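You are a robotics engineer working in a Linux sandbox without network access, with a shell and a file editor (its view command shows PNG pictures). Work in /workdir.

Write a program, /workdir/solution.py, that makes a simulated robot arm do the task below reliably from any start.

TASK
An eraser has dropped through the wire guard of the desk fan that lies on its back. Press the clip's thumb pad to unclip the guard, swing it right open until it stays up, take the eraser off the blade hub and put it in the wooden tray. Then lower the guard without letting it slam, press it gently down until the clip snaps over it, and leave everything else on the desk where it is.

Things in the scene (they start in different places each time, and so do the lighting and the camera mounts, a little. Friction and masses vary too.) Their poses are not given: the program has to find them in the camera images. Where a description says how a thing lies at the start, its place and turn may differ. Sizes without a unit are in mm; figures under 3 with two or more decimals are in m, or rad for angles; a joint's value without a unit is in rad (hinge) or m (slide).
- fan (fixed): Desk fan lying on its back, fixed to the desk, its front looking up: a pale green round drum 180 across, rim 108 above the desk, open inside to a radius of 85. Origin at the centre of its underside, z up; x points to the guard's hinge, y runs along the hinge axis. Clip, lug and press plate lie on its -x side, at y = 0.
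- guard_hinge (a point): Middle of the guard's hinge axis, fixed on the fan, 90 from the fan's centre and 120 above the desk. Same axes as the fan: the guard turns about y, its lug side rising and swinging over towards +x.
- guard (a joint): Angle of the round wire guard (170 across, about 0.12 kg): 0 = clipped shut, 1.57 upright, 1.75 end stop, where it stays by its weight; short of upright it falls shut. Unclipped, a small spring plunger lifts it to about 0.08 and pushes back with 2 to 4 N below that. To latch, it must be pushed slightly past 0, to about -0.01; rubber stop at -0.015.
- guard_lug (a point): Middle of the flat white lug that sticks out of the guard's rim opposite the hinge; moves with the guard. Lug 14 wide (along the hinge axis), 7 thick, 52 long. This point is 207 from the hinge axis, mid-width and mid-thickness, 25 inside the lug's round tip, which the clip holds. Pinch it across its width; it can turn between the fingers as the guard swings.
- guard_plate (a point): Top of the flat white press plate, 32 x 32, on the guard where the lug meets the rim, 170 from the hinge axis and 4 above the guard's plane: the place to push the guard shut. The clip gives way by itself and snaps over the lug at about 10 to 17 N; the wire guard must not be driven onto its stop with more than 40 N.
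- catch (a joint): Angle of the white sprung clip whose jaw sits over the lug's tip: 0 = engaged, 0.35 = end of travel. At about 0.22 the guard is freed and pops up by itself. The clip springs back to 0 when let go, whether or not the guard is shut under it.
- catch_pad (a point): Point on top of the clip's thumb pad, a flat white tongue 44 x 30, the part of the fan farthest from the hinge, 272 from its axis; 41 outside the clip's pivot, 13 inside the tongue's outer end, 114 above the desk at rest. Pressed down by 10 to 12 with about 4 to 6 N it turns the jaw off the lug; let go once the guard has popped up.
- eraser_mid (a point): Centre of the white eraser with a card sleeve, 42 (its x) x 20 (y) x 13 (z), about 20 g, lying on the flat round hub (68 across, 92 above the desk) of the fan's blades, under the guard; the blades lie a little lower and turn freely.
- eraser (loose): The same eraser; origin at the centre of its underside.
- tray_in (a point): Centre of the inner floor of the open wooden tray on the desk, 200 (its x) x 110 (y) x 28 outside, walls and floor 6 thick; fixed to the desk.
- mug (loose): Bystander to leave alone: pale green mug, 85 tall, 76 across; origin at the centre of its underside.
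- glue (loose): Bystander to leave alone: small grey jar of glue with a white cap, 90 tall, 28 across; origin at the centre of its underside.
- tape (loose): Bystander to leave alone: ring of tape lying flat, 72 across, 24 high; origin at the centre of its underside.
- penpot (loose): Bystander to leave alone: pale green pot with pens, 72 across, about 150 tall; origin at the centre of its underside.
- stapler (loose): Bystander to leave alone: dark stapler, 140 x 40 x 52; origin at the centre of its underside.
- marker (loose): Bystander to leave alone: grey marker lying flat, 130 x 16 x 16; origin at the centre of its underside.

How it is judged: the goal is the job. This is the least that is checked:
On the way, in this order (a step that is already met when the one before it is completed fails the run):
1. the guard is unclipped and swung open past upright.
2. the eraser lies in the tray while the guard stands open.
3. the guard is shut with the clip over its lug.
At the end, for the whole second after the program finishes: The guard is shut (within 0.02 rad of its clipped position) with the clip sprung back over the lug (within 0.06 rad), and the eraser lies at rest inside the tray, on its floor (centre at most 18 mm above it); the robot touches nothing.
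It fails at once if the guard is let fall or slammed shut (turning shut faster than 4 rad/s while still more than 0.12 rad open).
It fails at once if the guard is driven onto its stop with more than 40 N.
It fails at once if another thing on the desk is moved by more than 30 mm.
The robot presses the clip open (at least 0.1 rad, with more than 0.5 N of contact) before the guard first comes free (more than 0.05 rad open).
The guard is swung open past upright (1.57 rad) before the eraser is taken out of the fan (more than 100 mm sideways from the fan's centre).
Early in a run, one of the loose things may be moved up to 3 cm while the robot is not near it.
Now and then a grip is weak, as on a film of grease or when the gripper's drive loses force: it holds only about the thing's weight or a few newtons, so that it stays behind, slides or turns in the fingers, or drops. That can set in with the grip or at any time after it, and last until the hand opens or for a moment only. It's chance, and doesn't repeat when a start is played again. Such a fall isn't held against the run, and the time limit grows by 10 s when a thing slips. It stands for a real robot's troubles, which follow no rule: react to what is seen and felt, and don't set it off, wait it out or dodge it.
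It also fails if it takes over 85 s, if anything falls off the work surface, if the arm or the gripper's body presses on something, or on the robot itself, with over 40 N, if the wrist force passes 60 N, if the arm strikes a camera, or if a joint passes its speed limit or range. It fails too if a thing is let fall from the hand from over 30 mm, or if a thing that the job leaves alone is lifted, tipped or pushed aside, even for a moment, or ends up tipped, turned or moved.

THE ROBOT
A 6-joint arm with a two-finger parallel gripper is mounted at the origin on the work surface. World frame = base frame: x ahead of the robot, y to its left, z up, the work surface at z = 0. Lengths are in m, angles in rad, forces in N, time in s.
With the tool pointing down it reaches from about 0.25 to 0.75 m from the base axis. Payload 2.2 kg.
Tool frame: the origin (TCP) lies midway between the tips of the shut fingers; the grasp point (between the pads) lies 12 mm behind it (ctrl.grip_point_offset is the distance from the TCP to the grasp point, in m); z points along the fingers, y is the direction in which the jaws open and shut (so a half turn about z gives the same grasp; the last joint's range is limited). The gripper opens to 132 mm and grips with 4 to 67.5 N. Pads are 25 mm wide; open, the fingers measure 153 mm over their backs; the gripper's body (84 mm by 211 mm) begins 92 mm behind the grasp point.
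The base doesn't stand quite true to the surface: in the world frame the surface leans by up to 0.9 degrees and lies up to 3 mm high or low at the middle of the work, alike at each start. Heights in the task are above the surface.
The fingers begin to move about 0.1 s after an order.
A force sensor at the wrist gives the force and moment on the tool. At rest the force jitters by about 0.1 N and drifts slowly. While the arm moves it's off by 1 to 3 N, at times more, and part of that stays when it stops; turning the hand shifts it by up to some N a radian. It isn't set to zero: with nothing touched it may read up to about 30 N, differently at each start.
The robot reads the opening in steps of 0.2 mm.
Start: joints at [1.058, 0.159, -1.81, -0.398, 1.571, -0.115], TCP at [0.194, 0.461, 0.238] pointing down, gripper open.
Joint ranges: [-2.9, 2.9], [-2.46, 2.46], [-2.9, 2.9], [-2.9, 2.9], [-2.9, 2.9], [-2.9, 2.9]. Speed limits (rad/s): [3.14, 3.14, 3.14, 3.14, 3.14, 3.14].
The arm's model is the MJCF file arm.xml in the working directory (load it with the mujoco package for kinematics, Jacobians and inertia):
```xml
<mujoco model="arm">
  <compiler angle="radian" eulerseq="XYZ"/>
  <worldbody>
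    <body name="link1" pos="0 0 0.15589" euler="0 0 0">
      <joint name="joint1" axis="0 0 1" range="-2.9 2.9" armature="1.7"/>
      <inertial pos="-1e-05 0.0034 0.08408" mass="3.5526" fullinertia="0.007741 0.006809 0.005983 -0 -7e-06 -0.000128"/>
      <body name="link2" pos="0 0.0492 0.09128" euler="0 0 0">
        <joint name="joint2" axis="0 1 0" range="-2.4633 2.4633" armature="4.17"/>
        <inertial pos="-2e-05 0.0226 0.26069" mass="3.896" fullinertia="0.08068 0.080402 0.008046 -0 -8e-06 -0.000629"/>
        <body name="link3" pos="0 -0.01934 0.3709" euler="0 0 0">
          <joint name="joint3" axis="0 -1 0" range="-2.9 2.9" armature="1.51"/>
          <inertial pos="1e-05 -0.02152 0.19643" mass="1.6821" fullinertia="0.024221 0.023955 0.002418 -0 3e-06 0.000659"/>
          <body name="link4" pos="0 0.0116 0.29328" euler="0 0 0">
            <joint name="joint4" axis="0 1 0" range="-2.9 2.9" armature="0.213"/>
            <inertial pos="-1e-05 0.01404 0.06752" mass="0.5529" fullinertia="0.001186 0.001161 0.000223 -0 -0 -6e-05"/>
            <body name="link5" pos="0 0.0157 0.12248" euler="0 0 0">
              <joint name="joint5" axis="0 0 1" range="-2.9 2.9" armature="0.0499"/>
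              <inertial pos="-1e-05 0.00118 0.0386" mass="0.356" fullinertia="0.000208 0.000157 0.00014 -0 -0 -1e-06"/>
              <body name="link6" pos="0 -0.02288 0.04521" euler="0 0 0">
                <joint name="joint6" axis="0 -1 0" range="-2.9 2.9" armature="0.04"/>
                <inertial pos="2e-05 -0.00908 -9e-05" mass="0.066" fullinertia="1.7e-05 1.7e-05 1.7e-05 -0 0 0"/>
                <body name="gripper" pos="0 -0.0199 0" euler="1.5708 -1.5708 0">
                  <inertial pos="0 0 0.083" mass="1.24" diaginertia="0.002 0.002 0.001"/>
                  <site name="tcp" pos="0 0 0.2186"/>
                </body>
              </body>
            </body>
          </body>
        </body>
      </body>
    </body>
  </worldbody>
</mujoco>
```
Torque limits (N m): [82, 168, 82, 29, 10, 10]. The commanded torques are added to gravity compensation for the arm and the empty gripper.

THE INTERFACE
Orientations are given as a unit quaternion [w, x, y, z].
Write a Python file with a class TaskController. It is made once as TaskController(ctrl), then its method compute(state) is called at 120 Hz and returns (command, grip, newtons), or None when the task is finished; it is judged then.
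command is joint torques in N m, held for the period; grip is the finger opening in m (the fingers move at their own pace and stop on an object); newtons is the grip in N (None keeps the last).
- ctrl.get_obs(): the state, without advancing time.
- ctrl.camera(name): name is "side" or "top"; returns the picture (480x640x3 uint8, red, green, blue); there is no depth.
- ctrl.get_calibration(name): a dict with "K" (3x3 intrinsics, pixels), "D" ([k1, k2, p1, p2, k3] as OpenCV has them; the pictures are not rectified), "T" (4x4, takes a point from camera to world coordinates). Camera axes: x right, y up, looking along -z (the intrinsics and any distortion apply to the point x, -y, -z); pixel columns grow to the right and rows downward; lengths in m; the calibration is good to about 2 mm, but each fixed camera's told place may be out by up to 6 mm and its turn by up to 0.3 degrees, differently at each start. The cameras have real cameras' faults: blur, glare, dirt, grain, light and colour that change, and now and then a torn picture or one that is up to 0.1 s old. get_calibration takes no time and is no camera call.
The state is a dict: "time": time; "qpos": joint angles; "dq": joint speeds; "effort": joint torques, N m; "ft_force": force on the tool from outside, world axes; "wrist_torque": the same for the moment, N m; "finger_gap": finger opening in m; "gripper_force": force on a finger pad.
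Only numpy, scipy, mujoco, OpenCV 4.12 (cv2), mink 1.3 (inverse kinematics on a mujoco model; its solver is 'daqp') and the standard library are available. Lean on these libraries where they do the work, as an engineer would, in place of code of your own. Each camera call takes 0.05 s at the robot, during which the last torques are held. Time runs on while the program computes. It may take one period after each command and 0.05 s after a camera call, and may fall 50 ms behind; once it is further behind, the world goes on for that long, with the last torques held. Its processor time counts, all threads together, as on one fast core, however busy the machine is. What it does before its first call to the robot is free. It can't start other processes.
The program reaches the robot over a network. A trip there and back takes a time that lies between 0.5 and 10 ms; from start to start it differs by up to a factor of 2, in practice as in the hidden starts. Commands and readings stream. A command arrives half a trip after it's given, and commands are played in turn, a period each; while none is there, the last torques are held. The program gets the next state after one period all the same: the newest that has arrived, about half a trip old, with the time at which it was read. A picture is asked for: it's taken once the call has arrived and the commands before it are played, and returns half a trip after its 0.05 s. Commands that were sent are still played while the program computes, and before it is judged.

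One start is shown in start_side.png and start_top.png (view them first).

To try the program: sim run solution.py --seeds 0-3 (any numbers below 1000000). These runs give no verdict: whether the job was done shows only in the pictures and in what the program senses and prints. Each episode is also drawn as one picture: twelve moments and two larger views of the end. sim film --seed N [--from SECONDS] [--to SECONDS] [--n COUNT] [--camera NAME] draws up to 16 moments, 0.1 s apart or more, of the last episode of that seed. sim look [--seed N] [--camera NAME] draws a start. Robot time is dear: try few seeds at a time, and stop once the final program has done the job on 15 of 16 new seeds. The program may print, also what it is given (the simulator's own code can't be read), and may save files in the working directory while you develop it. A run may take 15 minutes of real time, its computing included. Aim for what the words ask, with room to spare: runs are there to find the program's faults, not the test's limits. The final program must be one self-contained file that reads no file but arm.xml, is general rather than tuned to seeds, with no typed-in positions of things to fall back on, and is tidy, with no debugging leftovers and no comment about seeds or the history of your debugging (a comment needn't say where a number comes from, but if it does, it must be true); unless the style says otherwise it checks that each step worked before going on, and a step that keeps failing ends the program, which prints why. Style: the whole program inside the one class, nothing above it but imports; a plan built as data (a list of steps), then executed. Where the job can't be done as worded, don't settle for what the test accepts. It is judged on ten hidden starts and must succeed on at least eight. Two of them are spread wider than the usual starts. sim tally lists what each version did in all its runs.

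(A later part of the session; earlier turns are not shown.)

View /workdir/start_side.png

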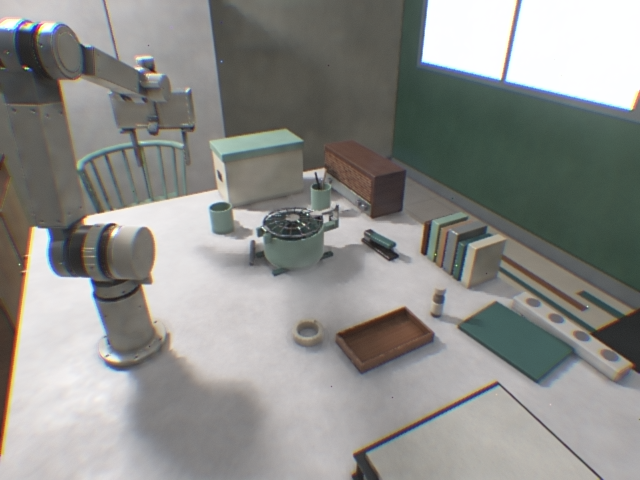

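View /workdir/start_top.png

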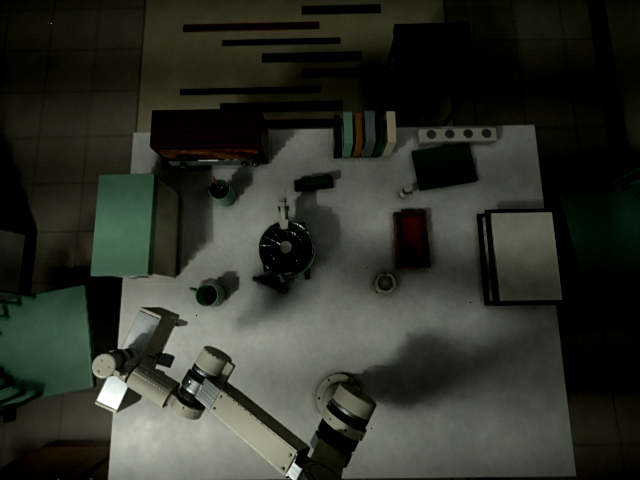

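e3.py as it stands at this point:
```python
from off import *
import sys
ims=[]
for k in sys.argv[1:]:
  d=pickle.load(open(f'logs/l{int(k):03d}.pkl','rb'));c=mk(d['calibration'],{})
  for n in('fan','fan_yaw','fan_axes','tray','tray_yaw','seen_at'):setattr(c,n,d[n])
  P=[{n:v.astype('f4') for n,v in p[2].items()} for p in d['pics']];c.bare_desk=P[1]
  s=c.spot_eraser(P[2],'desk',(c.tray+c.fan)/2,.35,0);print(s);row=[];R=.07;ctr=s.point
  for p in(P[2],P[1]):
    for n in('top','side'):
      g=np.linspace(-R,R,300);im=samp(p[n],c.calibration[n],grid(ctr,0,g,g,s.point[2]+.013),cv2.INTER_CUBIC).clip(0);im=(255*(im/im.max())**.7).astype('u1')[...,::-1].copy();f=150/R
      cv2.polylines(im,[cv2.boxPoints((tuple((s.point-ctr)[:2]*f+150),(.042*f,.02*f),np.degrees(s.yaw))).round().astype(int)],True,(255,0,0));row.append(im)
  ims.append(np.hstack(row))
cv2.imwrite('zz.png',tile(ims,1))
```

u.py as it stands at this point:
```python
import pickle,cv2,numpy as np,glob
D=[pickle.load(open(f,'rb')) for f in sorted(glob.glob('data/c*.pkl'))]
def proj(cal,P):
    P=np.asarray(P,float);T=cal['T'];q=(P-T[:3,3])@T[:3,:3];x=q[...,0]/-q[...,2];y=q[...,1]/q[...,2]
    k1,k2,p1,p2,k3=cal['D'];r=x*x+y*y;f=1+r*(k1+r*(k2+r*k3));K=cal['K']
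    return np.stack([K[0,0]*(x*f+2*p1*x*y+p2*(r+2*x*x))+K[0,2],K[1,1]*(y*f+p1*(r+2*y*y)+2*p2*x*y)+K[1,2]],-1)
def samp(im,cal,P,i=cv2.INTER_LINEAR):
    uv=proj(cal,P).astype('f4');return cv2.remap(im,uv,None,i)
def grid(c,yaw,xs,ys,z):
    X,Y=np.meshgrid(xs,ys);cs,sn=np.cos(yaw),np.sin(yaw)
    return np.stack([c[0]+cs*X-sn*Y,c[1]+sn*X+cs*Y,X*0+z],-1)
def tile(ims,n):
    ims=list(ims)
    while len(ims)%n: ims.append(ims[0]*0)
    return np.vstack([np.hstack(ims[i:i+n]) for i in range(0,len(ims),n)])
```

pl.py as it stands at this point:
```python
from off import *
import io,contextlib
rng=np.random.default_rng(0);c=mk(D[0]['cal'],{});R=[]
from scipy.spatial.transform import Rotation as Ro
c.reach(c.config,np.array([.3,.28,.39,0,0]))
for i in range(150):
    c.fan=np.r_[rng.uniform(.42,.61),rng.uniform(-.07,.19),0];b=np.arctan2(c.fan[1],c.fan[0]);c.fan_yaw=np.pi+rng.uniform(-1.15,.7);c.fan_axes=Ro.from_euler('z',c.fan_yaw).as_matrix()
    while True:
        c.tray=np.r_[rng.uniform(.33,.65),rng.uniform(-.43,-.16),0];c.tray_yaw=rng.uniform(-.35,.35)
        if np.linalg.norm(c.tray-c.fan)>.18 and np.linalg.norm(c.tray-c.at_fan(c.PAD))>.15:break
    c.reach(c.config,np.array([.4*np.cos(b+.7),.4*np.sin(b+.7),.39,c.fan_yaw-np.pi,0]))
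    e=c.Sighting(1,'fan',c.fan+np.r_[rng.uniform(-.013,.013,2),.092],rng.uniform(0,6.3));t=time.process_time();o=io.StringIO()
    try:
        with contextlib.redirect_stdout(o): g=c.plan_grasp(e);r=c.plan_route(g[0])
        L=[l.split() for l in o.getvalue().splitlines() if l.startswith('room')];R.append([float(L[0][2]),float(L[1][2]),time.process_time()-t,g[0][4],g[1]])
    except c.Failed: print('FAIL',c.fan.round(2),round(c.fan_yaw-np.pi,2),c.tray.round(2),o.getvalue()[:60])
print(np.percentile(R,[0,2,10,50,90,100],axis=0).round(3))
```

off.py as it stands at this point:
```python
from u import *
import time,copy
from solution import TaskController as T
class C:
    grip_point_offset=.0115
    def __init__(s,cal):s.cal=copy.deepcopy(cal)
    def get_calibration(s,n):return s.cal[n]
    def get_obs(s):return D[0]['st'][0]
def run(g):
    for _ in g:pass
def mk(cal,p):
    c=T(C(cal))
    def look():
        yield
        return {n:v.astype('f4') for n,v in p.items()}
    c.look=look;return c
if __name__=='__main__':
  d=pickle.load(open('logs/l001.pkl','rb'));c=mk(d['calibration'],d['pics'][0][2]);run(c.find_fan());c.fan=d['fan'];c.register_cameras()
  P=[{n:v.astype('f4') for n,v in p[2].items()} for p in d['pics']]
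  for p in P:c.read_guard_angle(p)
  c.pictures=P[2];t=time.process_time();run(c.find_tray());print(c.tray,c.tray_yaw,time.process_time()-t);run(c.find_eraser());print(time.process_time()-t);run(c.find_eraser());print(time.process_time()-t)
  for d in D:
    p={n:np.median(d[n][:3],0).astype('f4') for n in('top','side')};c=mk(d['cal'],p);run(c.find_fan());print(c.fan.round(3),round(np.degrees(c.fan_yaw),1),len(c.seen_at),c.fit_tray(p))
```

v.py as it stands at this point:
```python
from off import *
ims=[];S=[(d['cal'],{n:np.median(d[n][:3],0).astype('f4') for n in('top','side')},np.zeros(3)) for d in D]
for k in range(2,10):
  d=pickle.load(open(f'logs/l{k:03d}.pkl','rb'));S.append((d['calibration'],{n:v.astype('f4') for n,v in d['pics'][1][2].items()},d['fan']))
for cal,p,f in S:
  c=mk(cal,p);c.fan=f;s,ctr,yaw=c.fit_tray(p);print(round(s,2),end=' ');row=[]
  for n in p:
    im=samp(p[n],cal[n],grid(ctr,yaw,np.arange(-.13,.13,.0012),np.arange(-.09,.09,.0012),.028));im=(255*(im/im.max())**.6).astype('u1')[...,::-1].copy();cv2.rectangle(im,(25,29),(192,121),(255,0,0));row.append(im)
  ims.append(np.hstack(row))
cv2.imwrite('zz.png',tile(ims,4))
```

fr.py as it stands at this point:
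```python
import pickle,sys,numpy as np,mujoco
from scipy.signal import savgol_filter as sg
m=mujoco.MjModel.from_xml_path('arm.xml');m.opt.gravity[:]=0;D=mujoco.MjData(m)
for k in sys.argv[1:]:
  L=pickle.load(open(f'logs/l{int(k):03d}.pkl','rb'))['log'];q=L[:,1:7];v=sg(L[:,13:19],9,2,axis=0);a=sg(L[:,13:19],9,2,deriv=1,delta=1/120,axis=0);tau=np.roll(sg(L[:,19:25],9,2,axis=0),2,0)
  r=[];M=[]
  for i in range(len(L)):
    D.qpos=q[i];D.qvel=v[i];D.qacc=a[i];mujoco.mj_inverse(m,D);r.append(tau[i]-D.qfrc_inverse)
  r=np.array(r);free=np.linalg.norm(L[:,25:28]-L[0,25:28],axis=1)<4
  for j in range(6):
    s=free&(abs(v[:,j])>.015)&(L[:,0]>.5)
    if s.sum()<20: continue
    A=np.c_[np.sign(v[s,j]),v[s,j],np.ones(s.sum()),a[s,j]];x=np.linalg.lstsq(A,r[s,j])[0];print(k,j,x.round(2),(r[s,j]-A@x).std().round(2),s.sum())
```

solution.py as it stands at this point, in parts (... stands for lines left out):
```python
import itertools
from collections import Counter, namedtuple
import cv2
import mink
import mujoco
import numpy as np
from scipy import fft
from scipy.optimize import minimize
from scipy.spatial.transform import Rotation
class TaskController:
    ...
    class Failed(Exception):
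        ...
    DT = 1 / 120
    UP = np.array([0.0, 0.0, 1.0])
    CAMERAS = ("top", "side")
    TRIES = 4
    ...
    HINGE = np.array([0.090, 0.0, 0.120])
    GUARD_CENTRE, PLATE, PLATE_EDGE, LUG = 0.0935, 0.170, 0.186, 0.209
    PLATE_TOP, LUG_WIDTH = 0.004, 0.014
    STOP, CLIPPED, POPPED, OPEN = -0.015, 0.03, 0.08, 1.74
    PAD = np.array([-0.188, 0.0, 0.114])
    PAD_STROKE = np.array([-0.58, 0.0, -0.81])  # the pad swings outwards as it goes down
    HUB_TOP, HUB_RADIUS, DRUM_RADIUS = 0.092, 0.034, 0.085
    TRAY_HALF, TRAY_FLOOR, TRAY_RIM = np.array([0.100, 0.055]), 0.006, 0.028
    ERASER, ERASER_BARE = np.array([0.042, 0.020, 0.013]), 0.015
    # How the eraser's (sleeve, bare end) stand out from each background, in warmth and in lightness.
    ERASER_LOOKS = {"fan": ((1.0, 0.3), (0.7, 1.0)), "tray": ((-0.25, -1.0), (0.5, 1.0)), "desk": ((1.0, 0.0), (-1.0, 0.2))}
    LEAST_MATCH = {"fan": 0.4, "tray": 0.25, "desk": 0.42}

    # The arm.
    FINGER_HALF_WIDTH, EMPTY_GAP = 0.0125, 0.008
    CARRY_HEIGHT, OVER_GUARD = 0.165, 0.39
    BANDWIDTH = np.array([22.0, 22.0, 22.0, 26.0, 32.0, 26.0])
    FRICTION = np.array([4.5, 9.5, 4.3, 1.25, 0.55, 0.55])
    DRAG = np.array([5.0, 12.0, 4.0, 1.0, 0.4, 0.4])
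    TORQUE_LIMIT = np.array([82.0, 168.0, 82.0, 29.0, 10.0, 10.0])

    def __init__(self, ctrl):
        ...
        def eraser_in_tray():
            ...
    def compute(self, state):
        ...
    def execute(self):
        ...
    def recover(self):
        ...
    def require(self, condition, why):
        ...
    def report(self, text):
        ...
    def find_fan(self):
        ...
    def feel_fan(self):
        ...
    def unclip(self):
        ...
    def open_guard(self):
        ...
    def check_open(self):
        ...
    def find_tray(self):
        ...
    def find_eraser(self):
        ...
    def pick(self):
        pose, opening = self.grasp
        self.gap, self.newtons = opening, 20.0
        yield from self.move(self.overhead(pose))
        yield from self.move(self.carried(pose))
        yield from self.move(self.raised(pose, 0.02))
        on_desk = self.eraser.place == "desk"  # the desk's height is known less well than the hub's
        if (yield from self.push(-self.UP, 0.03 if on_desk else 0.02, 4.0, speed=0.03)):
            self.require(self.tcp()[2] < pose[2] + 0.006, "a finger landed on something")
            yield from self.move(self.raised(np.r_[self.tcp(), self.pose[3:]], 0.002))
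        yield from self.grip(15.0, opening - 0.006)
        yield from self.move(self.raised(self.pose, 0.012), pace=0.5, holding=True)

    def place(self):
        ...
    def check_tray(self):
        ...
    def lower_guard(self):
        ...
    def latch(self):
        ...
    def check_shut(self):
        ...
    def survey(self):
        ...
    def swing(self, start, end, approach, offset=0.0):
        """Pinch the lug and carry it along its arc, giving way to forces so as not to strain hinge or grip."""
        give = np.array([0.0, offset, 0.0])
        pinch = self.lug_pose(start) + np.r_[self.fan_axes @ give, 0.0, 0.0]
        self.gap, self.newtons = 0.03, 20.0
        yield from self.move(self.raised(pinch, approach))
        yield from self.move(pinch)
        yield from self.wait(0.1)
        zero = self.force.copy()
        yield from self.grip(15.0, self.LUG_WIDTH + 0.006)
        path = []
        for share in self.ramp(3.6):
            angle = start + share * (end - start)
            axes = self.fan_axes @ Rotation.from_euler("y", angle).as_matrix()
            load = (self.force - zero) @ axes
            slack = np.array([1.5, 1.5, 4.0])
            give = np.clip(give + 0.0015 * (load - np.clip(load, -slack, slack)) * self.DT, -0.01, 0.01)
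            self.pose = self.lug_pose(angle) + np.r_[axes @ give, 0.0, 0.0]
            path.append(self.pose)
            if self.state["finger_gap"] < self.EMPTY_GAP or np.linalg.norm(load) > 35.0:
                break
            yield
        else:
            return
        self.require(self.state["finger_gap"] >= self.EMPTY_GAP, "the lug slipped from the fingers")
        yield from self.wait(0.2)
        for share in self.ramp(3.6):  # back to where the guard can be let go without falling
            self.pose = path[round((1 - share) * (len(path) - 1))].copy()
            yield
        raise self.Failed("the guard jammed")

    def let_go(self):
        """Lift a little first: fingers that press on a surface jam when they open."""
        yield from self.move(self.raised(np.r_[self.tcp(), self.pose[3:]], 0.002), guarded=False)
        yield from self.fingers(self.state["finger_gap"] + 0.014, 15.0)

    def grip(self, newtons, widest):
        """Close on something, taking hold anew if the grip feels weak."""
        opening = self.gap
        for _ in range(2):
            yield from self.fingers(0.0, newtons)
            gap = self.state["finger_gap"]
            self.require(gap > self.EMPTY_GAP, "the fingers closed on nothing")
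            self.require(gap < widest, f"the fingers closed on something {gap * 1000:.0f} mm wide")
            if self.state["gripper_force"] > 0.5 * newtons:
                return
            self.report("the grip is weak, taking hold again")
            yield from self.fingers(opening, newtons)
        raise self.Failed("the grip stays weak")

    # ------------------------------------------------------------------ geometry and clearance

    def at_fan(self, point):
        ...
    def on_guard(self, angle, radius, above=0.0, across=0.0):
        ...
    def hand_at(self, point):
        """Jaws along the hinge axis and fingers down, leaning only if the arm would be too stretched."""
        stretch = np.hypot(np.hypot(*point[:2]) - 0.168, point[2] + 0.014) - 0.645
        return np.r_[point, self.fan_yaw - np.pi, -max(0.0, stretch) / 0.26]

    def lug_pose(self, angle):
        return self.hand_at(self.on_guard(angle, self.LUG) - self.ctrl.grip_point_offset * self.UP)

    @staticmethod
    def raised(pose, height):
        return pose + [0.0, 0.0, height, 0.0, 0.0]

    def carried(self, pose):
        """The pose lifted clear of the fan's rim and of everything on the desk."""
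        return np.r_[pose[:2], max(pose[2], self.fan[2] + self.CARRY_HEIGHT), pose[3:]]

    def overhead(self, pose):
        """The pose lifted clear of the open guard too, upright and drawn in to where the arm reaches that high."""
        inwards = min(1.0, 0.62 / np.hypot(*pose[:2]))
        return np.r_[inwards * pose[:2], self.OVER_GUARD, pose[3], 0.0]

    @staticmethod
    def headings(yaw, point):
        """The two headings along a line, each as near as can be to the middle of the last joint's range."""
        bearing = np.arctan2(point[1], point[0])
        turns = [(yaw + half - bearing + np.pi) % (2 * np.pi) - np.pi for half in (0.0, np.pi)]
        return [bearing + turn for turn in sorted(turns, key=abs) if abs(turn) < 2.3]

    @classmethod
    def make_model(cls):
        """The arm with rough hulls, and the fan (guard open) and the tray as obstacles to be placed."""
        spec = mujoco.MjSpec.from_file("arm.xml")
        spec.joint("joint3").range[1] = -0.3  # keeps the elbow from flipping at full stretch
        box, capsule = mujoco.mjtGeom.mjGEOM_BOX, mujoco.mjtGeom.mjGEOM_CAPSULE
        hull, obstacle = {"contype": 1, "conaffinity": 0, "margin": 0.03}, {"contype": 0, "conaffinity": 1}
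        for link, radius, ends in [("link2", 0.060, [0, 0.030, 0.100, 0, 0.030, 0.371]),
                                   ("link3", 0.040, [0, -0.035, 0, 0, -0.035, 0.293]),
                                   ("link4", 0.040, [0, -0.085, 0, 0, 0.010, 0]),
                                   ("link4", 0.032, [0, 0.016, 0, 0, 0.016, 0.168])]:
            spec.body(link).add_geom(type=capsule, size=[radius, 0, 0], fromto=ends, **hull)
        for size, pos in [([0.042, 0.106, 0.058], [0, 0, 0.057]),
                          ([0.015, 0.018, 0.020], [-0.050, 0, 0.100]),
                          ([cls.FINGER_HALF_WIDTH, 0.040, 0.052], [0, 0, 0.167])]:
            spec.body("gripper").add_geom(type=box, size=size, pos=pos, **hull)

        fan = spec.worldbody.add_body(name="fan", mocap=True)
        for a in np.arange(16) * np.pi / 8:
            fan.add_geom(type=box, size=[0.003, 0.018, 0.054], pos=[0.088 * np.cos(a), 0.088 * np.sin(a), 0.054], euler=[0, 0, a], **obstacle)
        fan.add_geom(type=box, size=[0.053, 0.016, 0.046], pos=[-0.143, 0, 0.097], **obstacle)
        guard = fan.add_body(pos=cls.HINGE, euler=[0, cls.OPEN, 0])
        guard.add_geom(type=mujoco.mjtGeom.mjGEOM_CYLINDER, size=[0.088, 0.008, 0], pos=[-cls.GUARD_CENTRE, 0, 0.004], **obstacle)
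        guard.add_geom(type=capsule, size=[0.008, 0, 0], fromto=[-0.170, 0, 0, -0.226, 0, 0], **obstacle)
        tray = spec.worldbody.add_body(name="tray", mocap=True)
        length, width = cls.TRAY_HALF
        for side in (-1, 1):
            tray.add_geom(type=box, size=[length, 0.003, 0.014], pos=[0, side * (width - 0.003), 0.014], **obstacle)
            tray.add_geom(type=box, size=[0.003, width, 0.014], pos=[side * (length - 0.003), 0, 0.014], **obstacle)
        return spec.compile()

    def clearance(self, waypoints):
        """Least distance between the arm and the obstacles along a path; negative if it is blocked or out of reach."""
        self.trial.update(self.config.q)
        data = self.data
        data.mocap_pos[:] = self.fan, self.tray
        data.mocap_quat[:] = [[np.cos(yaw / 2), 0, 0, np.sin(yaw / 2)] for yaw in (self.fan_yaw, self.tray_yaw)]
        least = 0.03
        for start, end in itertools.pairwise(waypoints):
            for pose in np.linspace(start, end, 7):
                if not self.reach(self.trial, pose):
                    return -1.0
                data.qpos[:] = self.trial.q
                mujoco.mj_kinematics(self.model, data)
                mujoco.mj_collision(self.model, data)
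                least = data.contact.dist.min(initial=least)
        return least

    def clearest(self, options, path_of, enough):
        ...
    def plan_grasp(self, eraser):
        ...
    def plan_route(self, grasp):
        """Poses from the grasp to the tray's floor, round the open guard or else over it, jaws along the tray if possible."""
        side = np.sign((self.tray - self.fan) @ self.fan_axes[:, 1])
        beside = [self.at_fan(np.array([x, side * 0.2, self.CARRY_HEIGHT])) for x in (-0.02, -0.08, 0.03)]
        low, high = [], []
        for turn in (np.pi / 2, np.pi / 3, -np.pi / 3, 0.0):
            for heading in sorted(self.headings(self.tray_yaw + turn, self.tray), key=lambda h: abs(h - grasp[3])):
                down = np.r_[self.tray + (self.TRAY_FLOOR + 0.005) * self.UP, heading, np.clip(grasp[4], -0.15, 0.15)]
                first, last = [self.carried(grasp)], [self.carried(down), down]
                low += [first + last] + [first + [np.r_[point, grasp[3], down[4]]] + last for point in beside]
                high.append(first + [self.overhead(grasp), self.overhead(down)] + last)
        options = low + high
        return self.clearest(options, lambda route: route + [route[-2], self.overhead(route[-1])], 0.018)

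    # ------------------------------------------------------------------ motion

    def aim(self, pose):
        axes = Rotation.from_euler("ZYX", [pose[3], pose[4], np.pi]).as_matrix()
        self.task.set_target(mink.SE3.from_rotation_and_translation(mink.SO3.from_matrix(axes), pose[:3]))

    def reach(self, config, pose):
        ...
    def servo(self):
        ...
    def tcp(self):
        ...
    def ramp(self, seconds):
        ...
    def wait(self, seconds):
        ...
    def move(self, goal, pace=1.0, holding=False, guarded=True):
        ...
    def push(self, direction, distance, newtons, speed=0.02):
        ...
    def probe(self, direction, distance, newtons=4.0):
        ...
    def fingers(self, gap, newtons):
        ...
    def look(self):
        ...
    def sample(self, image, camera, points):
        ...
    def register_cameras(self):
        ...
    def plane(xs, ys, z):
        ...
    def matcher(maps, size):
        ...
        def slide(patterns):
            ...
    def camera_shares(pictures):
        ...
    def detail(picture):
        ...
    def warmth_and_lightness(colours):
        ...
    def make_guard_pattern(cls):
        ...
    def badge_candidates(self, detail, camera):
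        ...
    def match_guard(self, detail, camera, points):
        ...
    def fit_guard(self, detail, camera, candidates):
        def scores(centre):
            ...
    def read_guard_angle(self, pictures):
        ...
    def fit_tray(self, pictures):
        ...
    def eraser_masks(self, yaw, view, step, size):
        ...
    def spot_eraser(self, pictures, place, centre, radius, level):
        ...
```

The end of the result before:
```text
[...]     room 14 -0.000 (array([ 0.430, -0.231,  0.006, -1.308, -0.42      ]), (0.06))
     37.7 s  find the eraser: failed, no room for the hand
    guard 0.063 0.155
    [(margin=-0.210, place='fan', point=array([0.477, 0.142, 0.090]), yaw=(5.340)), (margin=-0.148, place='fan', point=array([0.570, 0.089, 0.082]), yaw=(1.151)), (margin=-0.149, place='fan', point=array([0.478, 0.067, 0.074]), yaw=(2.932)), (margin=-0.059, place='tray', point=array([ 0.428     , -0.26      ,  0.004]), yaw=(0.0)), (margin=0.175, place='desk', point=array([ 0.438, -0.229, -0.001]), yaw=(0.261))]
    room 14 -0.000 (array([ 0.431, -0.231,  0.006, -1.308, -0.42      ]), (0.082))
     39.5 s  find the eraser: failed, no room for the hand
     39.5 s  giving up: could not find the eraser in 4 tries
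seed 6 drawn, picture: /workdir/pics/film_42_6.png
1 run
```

```bash
cd /workdir; python e3.py 13 14; cp zz.png z3.png; python - <<'E'
from u import *
d=pickle.load(open('logs/l012.pkl','rb'));row=[]
for i in(1,2):
  p=d['pics'][i][2]
  for n in('top','side'):
    u,v=proj(d['calibration'][n],d['fan']+[0,0,.08]).astype(int)
    a=p[n][v-50:v+50,u-50:u+50];row.append(cv2.resize((255*(a/a.max())**.6).astype('u1'),None,fx=4,fy=4,interpolation=cv2.INTER_CUBIC))
cv2.imwrite('z.png',np.hstack(row)[...,::-1])
E
```

View /workdir/z.png

View /workdir/z3.png

View /workdir/pics/film_40_13.png

```text
Sighting(margin=0.2896899747848511, place='desk', point=array([ 0.60102963, -0.1513341 , -0.00101442]), yaw=np.float64(0.7853981633974483))
Sighting(margin=0.18245329141616823, place='desk', point=array([ 0.43250157, -0.23884047, -0.00112407]), yaw=np.float64(4.974188368183839))
```

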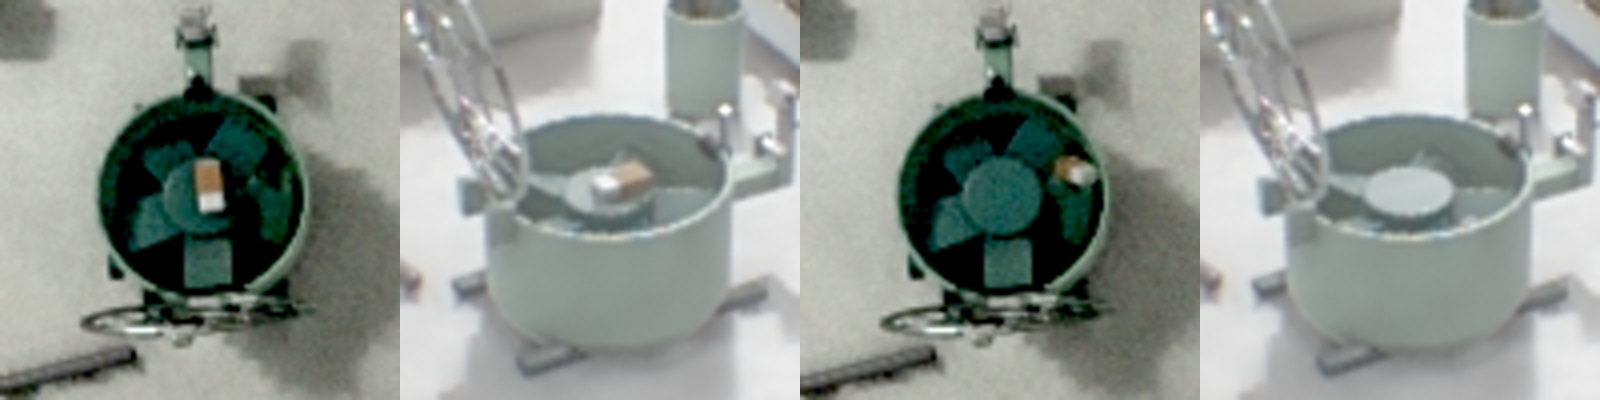

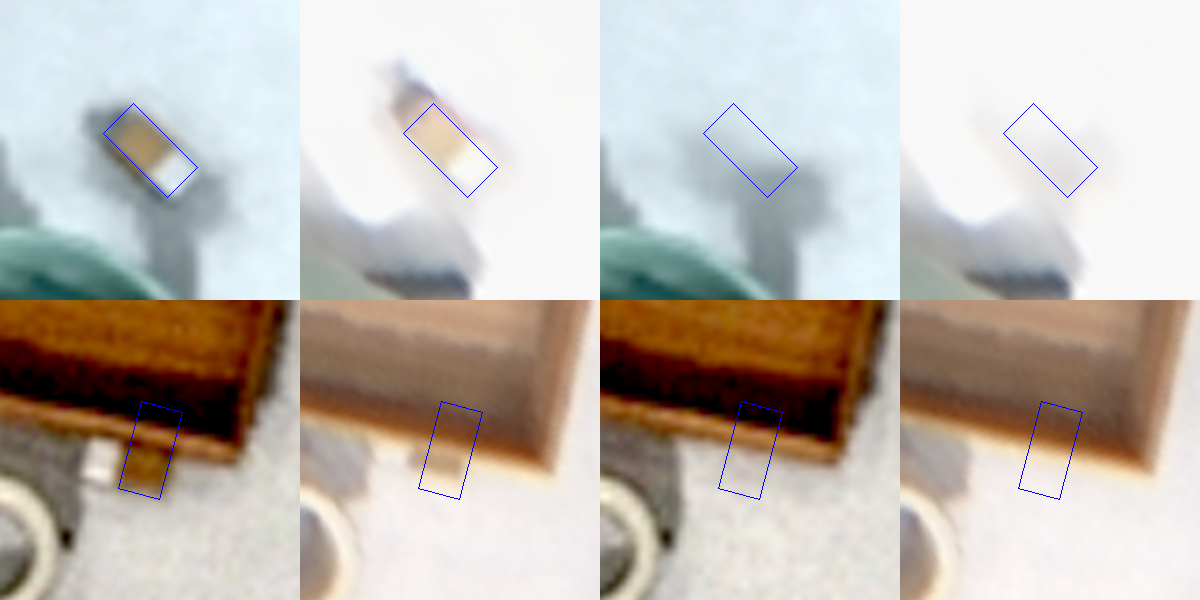

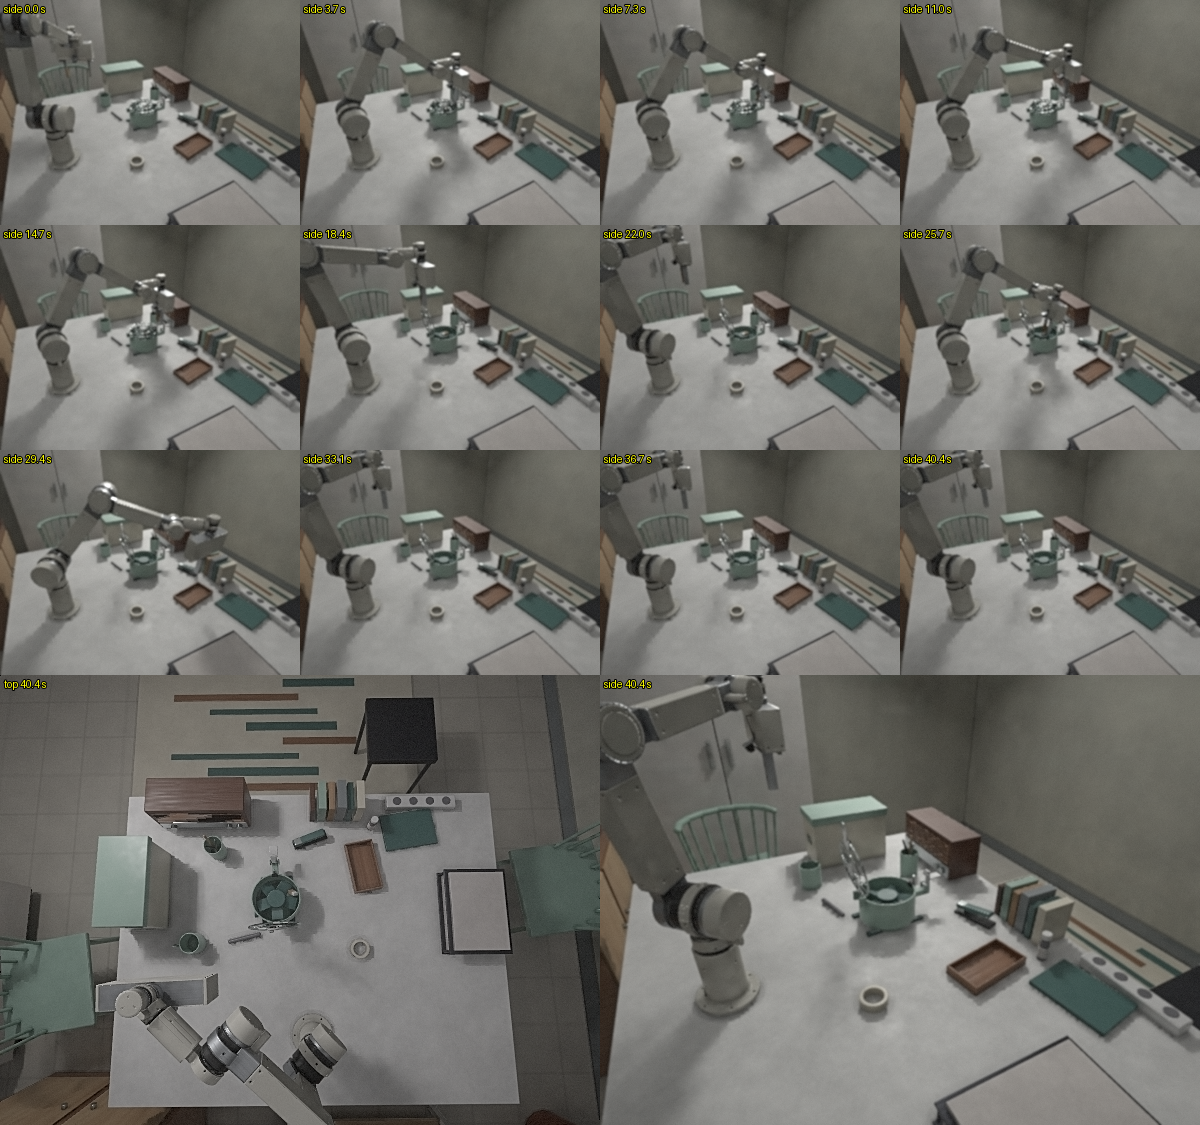

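```bash
cd /workdir; python - <<'E'
import pickle,glob,numpy as np
for f in sorted(glob.glob('logs/*.pkl'))[2:]:
    L=pickle.load(open(f,'rb'))['log'];h=(L[:,44]==0)&(L[:,45]==15)&(L[:,28]>.01)&(abs(np.gradient(L[:,28]))<1e-5)&(L[:,29]>.1)&(L[:,29]<12)
    i,j=np.unravel_index(abs(L[:,13:19]).argmax(),(len(L),6));print(f,'weak',h.sum(),L[h,0][[0,-1]] if h.sum()>9 else '',np.median(L[h,29]) if h.sum()>9 else '','vmax',j,L[i,0],L[i,13+j].round(2),'q3max',L[:,3].max().round(2),'|q|max',abs(L[:,1:7]).max(0).round(1))
E
python - <<'E'
exec(open('ed.py').read())
a=s.index("    def clearance(");b=s.index("    # ------------------------------------------------------------------ motion")
s=s[:a]+'''    def clearance(self, waypoints, to_beat):
        """Least distance between the arm and the obstacles along a path; -1 if out of reach or under to_beat."""
        self.trial.update(self.config.q)
        data = self.data
        data.mocap_pos[:] = self.fan, self.tray
        data.mocap_quat[:] = [[np.cos(yaw / 2), 0, 0, np.sin(yaw / 2)] for yaw in (self.fan_yaw, self.tray_yaw)]
        least = self.HULL_MARGIN
        for start, end in itertools.pairwise(waypoints):
            for pose in np.linspace(start, end, 8):
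                if not self.reach(self.trial, pose):
                    return -1.0
                data.qpos[:] = self.trial.q
                mujoco.mj_kinematics(self.model, data)
                mujoco.mj_collision(self.model, data)
                least = data.contact.dist.min(initial=least)
                if least <= to_beat:
                    return -1.0
        return least

    def clearest(self, options, path_of, enough):
        """The first option whose path has enough room, or else the one with the most."""
        most, best = 0.001, None
        for option in options:
            room = self.clearance(path_of(option), most)
            if room > most:
                most, best = room, option
            if most >= enough:
                break
        print("room", 0, most, best)
        self.require(best is not None, "no room for the hand")
        return best

    def plan_grasp(self, eraser):
        """Pose and opening: across the eraser's width if possible, leaning as little as the open guard allows."""
        length, width, _ = self.ERASER
        point, shifts, enough = eraser.point, [0.0], 0.018
        ways = [(eraser.yaw, width + 0.024), (eraser.yaw + np.pi / 2, length + 0.024)]
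        if eraser.place == "desk":
            # White on white, only the sleeve's place is sure. It may also have come to rest against the tray.
            point = point - self.ERASER_BARE / 2 * self.direction(eraser.yaw)
            ways = [(eraser.yaw, width + 0.04)]
            ways += [(yaw, length + 0.036) for yaw in (eraser.yaw + np.pi / 2, self.tray_yaw, self.tray_yaw + np.pi / 2)]
            shifts, enough = [0.0, 0.009, -0.009], 0.008
        options = []
        for shift, (yaw, opening), lean in itertools.product(shifts, ways, [0.0, 0.15, -0.15, 0.3, -0.3, 0.42, -0.42]):
            tip = point + shift * self.direction(yaw) + (0.003 + self.FINGER_HALF_WIDTH * np.sin(abs(lean))) * self.UP
            options += [(np.r_[tip, heading, lean], opening) for heading in self.headings(yaw, tip)]
        return self.clearest(options, lambda option: [option[0], self.carried(option[0]), self.overhead(option[0])], enough)

    def plan_route(self, grasp):
        """Poses from the grasp to the tray's floor: low, round the open guard or else over it.

        The jaws end up along the tray if possible, which keeps the hand's body within its outline.
        """
        side = np.sign((self.tray - self.fan) @ self.fan_axes[:, 1])
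        direct, around, over = [], [], []
        for turn in (np.pi / 2, np.pi / 3, -np.pi / 3, 0.0):
            for heading in sorted(self.headings(self.tray_yaw + turn, self.tray), key=lambda h: abs(h - grasp[3])):
                down = np.r_[self.tray + (self.TRAY_FLOOR + 0.005) * self.UP, heading, np.clip(grasp[4], -0.15, 0.15)]
                for height in (self.OVER_RIM, self.OVER_CLIP):
                    first, last = [self.carried(grasp, height)], [self.carried(down, height), down]
                    direct.append(first + last)
                    around += [first + [np.r_[self.at_fan(np.array([x, side * 0.2, height])), grasp[3], down[4]]] + last
                               for x in (-0.02, -0.08, 0.03)]
                over.append(first + [self.overhead(grasp), self.overhead(down)] + last)
        return self.clearest(direct[:4] + around + direct[4:] + over,
                             lambda route: route + [self.carried(route[-1]), self.overhead(route[-1])], 0.018)

'''+s[b:]
rep('''        direct, around, over = [], [], []''','''        low, over = [], []''')
rep("direct.append(first + last)","low.append(first + last)");rep("around += [first","low += [first");rep("                               for x in (-0.02","                            for x in (-0.02")
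rep('''direct[:4] + around + direct[4:] + over,
                             lambda''','''low + over, lambda''')
rep("CARRY_HEIGHT, OVER_GUARD = 0.165, 0.39","OVER_RIM, OVER_CLIP, OVER_GUARD = 0.138, 0.17, 0.39  # fingertip heights that clear these\n    HULL_MARGIN = 0.03")
rep('"margin": 0.03}','"margin": cls.HULL_MARGIN}')
rep('''    def carried(self, pose):
        """The pose lifted clear of the fan's rim and of everything on the desk."""
        return np.r_[pose[:2], max(pose[2], self.fan[2] + self.CARRY_HEIGHT), pose[3:]]''','''    @staticmethod
    def direction(yaw):
        return np.array([np.cos(yaw), np.sin(yaw), 0.0])

    def carried(self, pose, height=OVER_CLIP):
        """The pose lifted to at least a height above the desk."""
        return np.r_[pose[:2], max(pose[2], self.fan[2] + height), pose[3:]]''')
rep("clear of the open guard too,","clear of the open guard,")
rep('''        yield from self.grip(15.0, opening - 0.006)
        yield from self.move(self.raised(self.pose, 0.012), pace=0.5, holding=True)
''','''        down = self.pose
        for _ in range(2):  # a short trial lift, from which a slip does no harm
            yield from self.grip(opening - 0.006)
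            yield from self.move(self.raised(down, 0.01), pace=0.5, holding=True)
            if self.grip_is_firm():
                return
            self.report("the grip has weakened, setting the eraser down again")
            yield from self.move(down, pace=0.5)
            yield from self.fingers(opening, self.PINCH)
        raise self.Failed("the grip keeps weakening")
''')
rep("def grip(self, newtons, widest)","def grip(self, widest)")
rep("self.fingers(0.0, newtons)","self.fingers(0.0, self.PINCH)");rep("self.fingers(opening, newtons)","self.fingers(opening, self.PINCH)")
rep('''self.state["gripper_force"] > 0.5 * newtons:''','self.grip_is_firm():')
rep('''        raise self.Failed("the grip stays weak")
''','''        raise self.Failed("the grip stays weak")

    def grip_is_firm(self):
        return self.state["gripper_force"] > 0.6 * self.PINCH
''')
rep("self.grip(15.0, self.LUG","self.grip(self.LUG")
s=s.replace(", 15.0)",", self.PINCH)")
rep("FINGER_HALF_WIDTH, EMPTY_GAP = 0.0125, 0.008","FINGER_HALF_WIDTH, EMPTY_GAP, PINCH = 0.0125, 0.008, 15.0")
save()
E
OMP_NUM_THREADS=1 python pl.py; cat > v.py <<'E'
from off import *
for k in(11,13,14):
  d=pickle.load(open(f'logs/l{int(k):03d}.pkl','rb'));c=mk(d['calibration'],{})
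  for n in('fan','fan_yaw','fan_axes','tray','tray_yaw','seen_at'):setattr(c,n,d[n])
  P=[{n:v.astype('f4') for n,v in p[2].items()} for p in d['pics']];c.bare_desk=P[1];c.config.update(d['pics'][2][1])
  s=c.spot_eraser(P[2],'desk',(c.tray+c.fan)/2,.35,0);t=time.process_time();g=c.plan_grasp(s);c.plan_route(g[0]);print(time.process_time()-t)
E
OMP_NUM_THREADS=1 python v.py
```

```text
logs/l002.pkl weak 0   vmax 3 31.9917 1.53 q3max -0.63 |q|max [1.1 1.  1.9 0.7 1.7 0.8]
logs/l003.pkl weak 0   vmax 5 22.6083 -1.65 q3max -0.89 |q|max [1.1 0.8 2.2 1.  1.6 1.5]
logs/l004.pkl weak 0   vmax 2 22.0583 1.74 q3max -0.49 |q|max [1.1 0.9 1.9 0.9 1.7 0.9]
logs/l005.pkl weak 0   vmax 5 33.1167 2.36 q3max -0.51 |q|max [1.1 0.9 1.9 1.  1.6 2. ]
logs/l006.pkl weak 0   vmax 2 23.7917 -1.53 q3max -0.58 |q|max [1.1 0.9 2.  0.7 1.7 0.7]
logs/l007.pkl weak 0   vmax 5 34.55 2.24 q3max -0.5 |q|max [1.1 0.8 2.1 1.3 1.6 2.1]
logs/l008.pkl weak 0   vmax 2 32.7583 1.62 q3max -0.43 |q|max [1.1 0.9 2.  0.7 1.7 1.1]
logs/l009.pkl weak 0   vmax 3 31.9167 1.62 q3max -1.12 |q|max [1.1 0.7 2.1 1.1 1.6 1.3]
logs/l010.pkl weak 0   vmax 3 40.0833 1.55 q3max -0.67 |q|max [1.1 0.9 2.  1.  1.6 1.3]
logs/l011.pkl weak 673 [41.7167 47.3167] 6.673965901136398 vmax 3 38.6917 -1.52 q3max -0.86 |q|max [1.1 0.8 2.1 1.1 1.9 1.9]
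logs/l012.pkl weak 0   vmax 0 32.0083 1.31 q3max -0.86 |q|max [1.1 0.8 1.9 0.7 1.7 1. ]
logs/l013.pkl weak 0   vmax 5 31.5667 2.36 q3max -0.86 |q|max [1.1 0.9 2.  0.7 1.7 2. ]
logs/l014.pkl weak 0   vmax 0 32.5083 1.8 q3max -1.2 |q|max [1.1 0.8 1.9 0.7 1.7 0.8]
[[ 0.012  0.016  0.026 -0.15   0.044]
 [ 0.018  0.019  0.04   0.     0.044]
 [ 0.019  0.023  0.051  0.     0.044]
 [ 0.025  0.026  0.081  0.3    0.044]
 [ 0.03   0.03   0.144  0.42   0.066]
 [ 0.03   0.03   1.112  0.42   0.066]]
room 0 0.014820873816566854 (array([ 0.60857445, -0.09977555,  0.00383836, -2.0943951 ,  0.15      ]), np.float64(0.06))
room 0 0.03 [array([ 0.60857445, -0.09977555,  0.13697039, -2.0943951 ,  0.15      ]), array([ 0.416     , -0.27      ,  0.13697039, -1.57079633,  0.15      ]), array([ 0.416     , -0.27      ,  0.00997039, -1.57079633,  0.15      ])]
0.052522049000000015
room 0 0.01798239550162721 (array([ 0.59572633, -0.1566374 ,  0.00385356, -0.78539816,  0.15      ]), np.float64(0.078))
room 0 0.03 [array([ 0.59572633, -0.1566374 ,  0.13698558, -0.78539816,  0.15      ]), array([ 0.548     , -0.326     ,  0.13698558, -1.74532925,  0.15      ]), array([ 0.548     , -0.326     ,  0.00998558, -1.74532925,  0.15      ])]
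0.08307064300000011
room 0 0.011346924445399835 (array([ 0.42899759, -0.22273276,  0.00187593, -1.3962634 ,  0.        ]), np.float64(0.078))
room 0 0.03 [array([ 0.42899759, -0.22273276,  0.13687593, -1.3962634 ,  0.        ]), array([ 0.388     , -0.31      ,  0.13687593, -1.3962634 ,  0.        ]), array([ 0.388     , -0.31      ,  0.00987593, -1.3962634 ,  0.        ])]
0.2711194479999999
```

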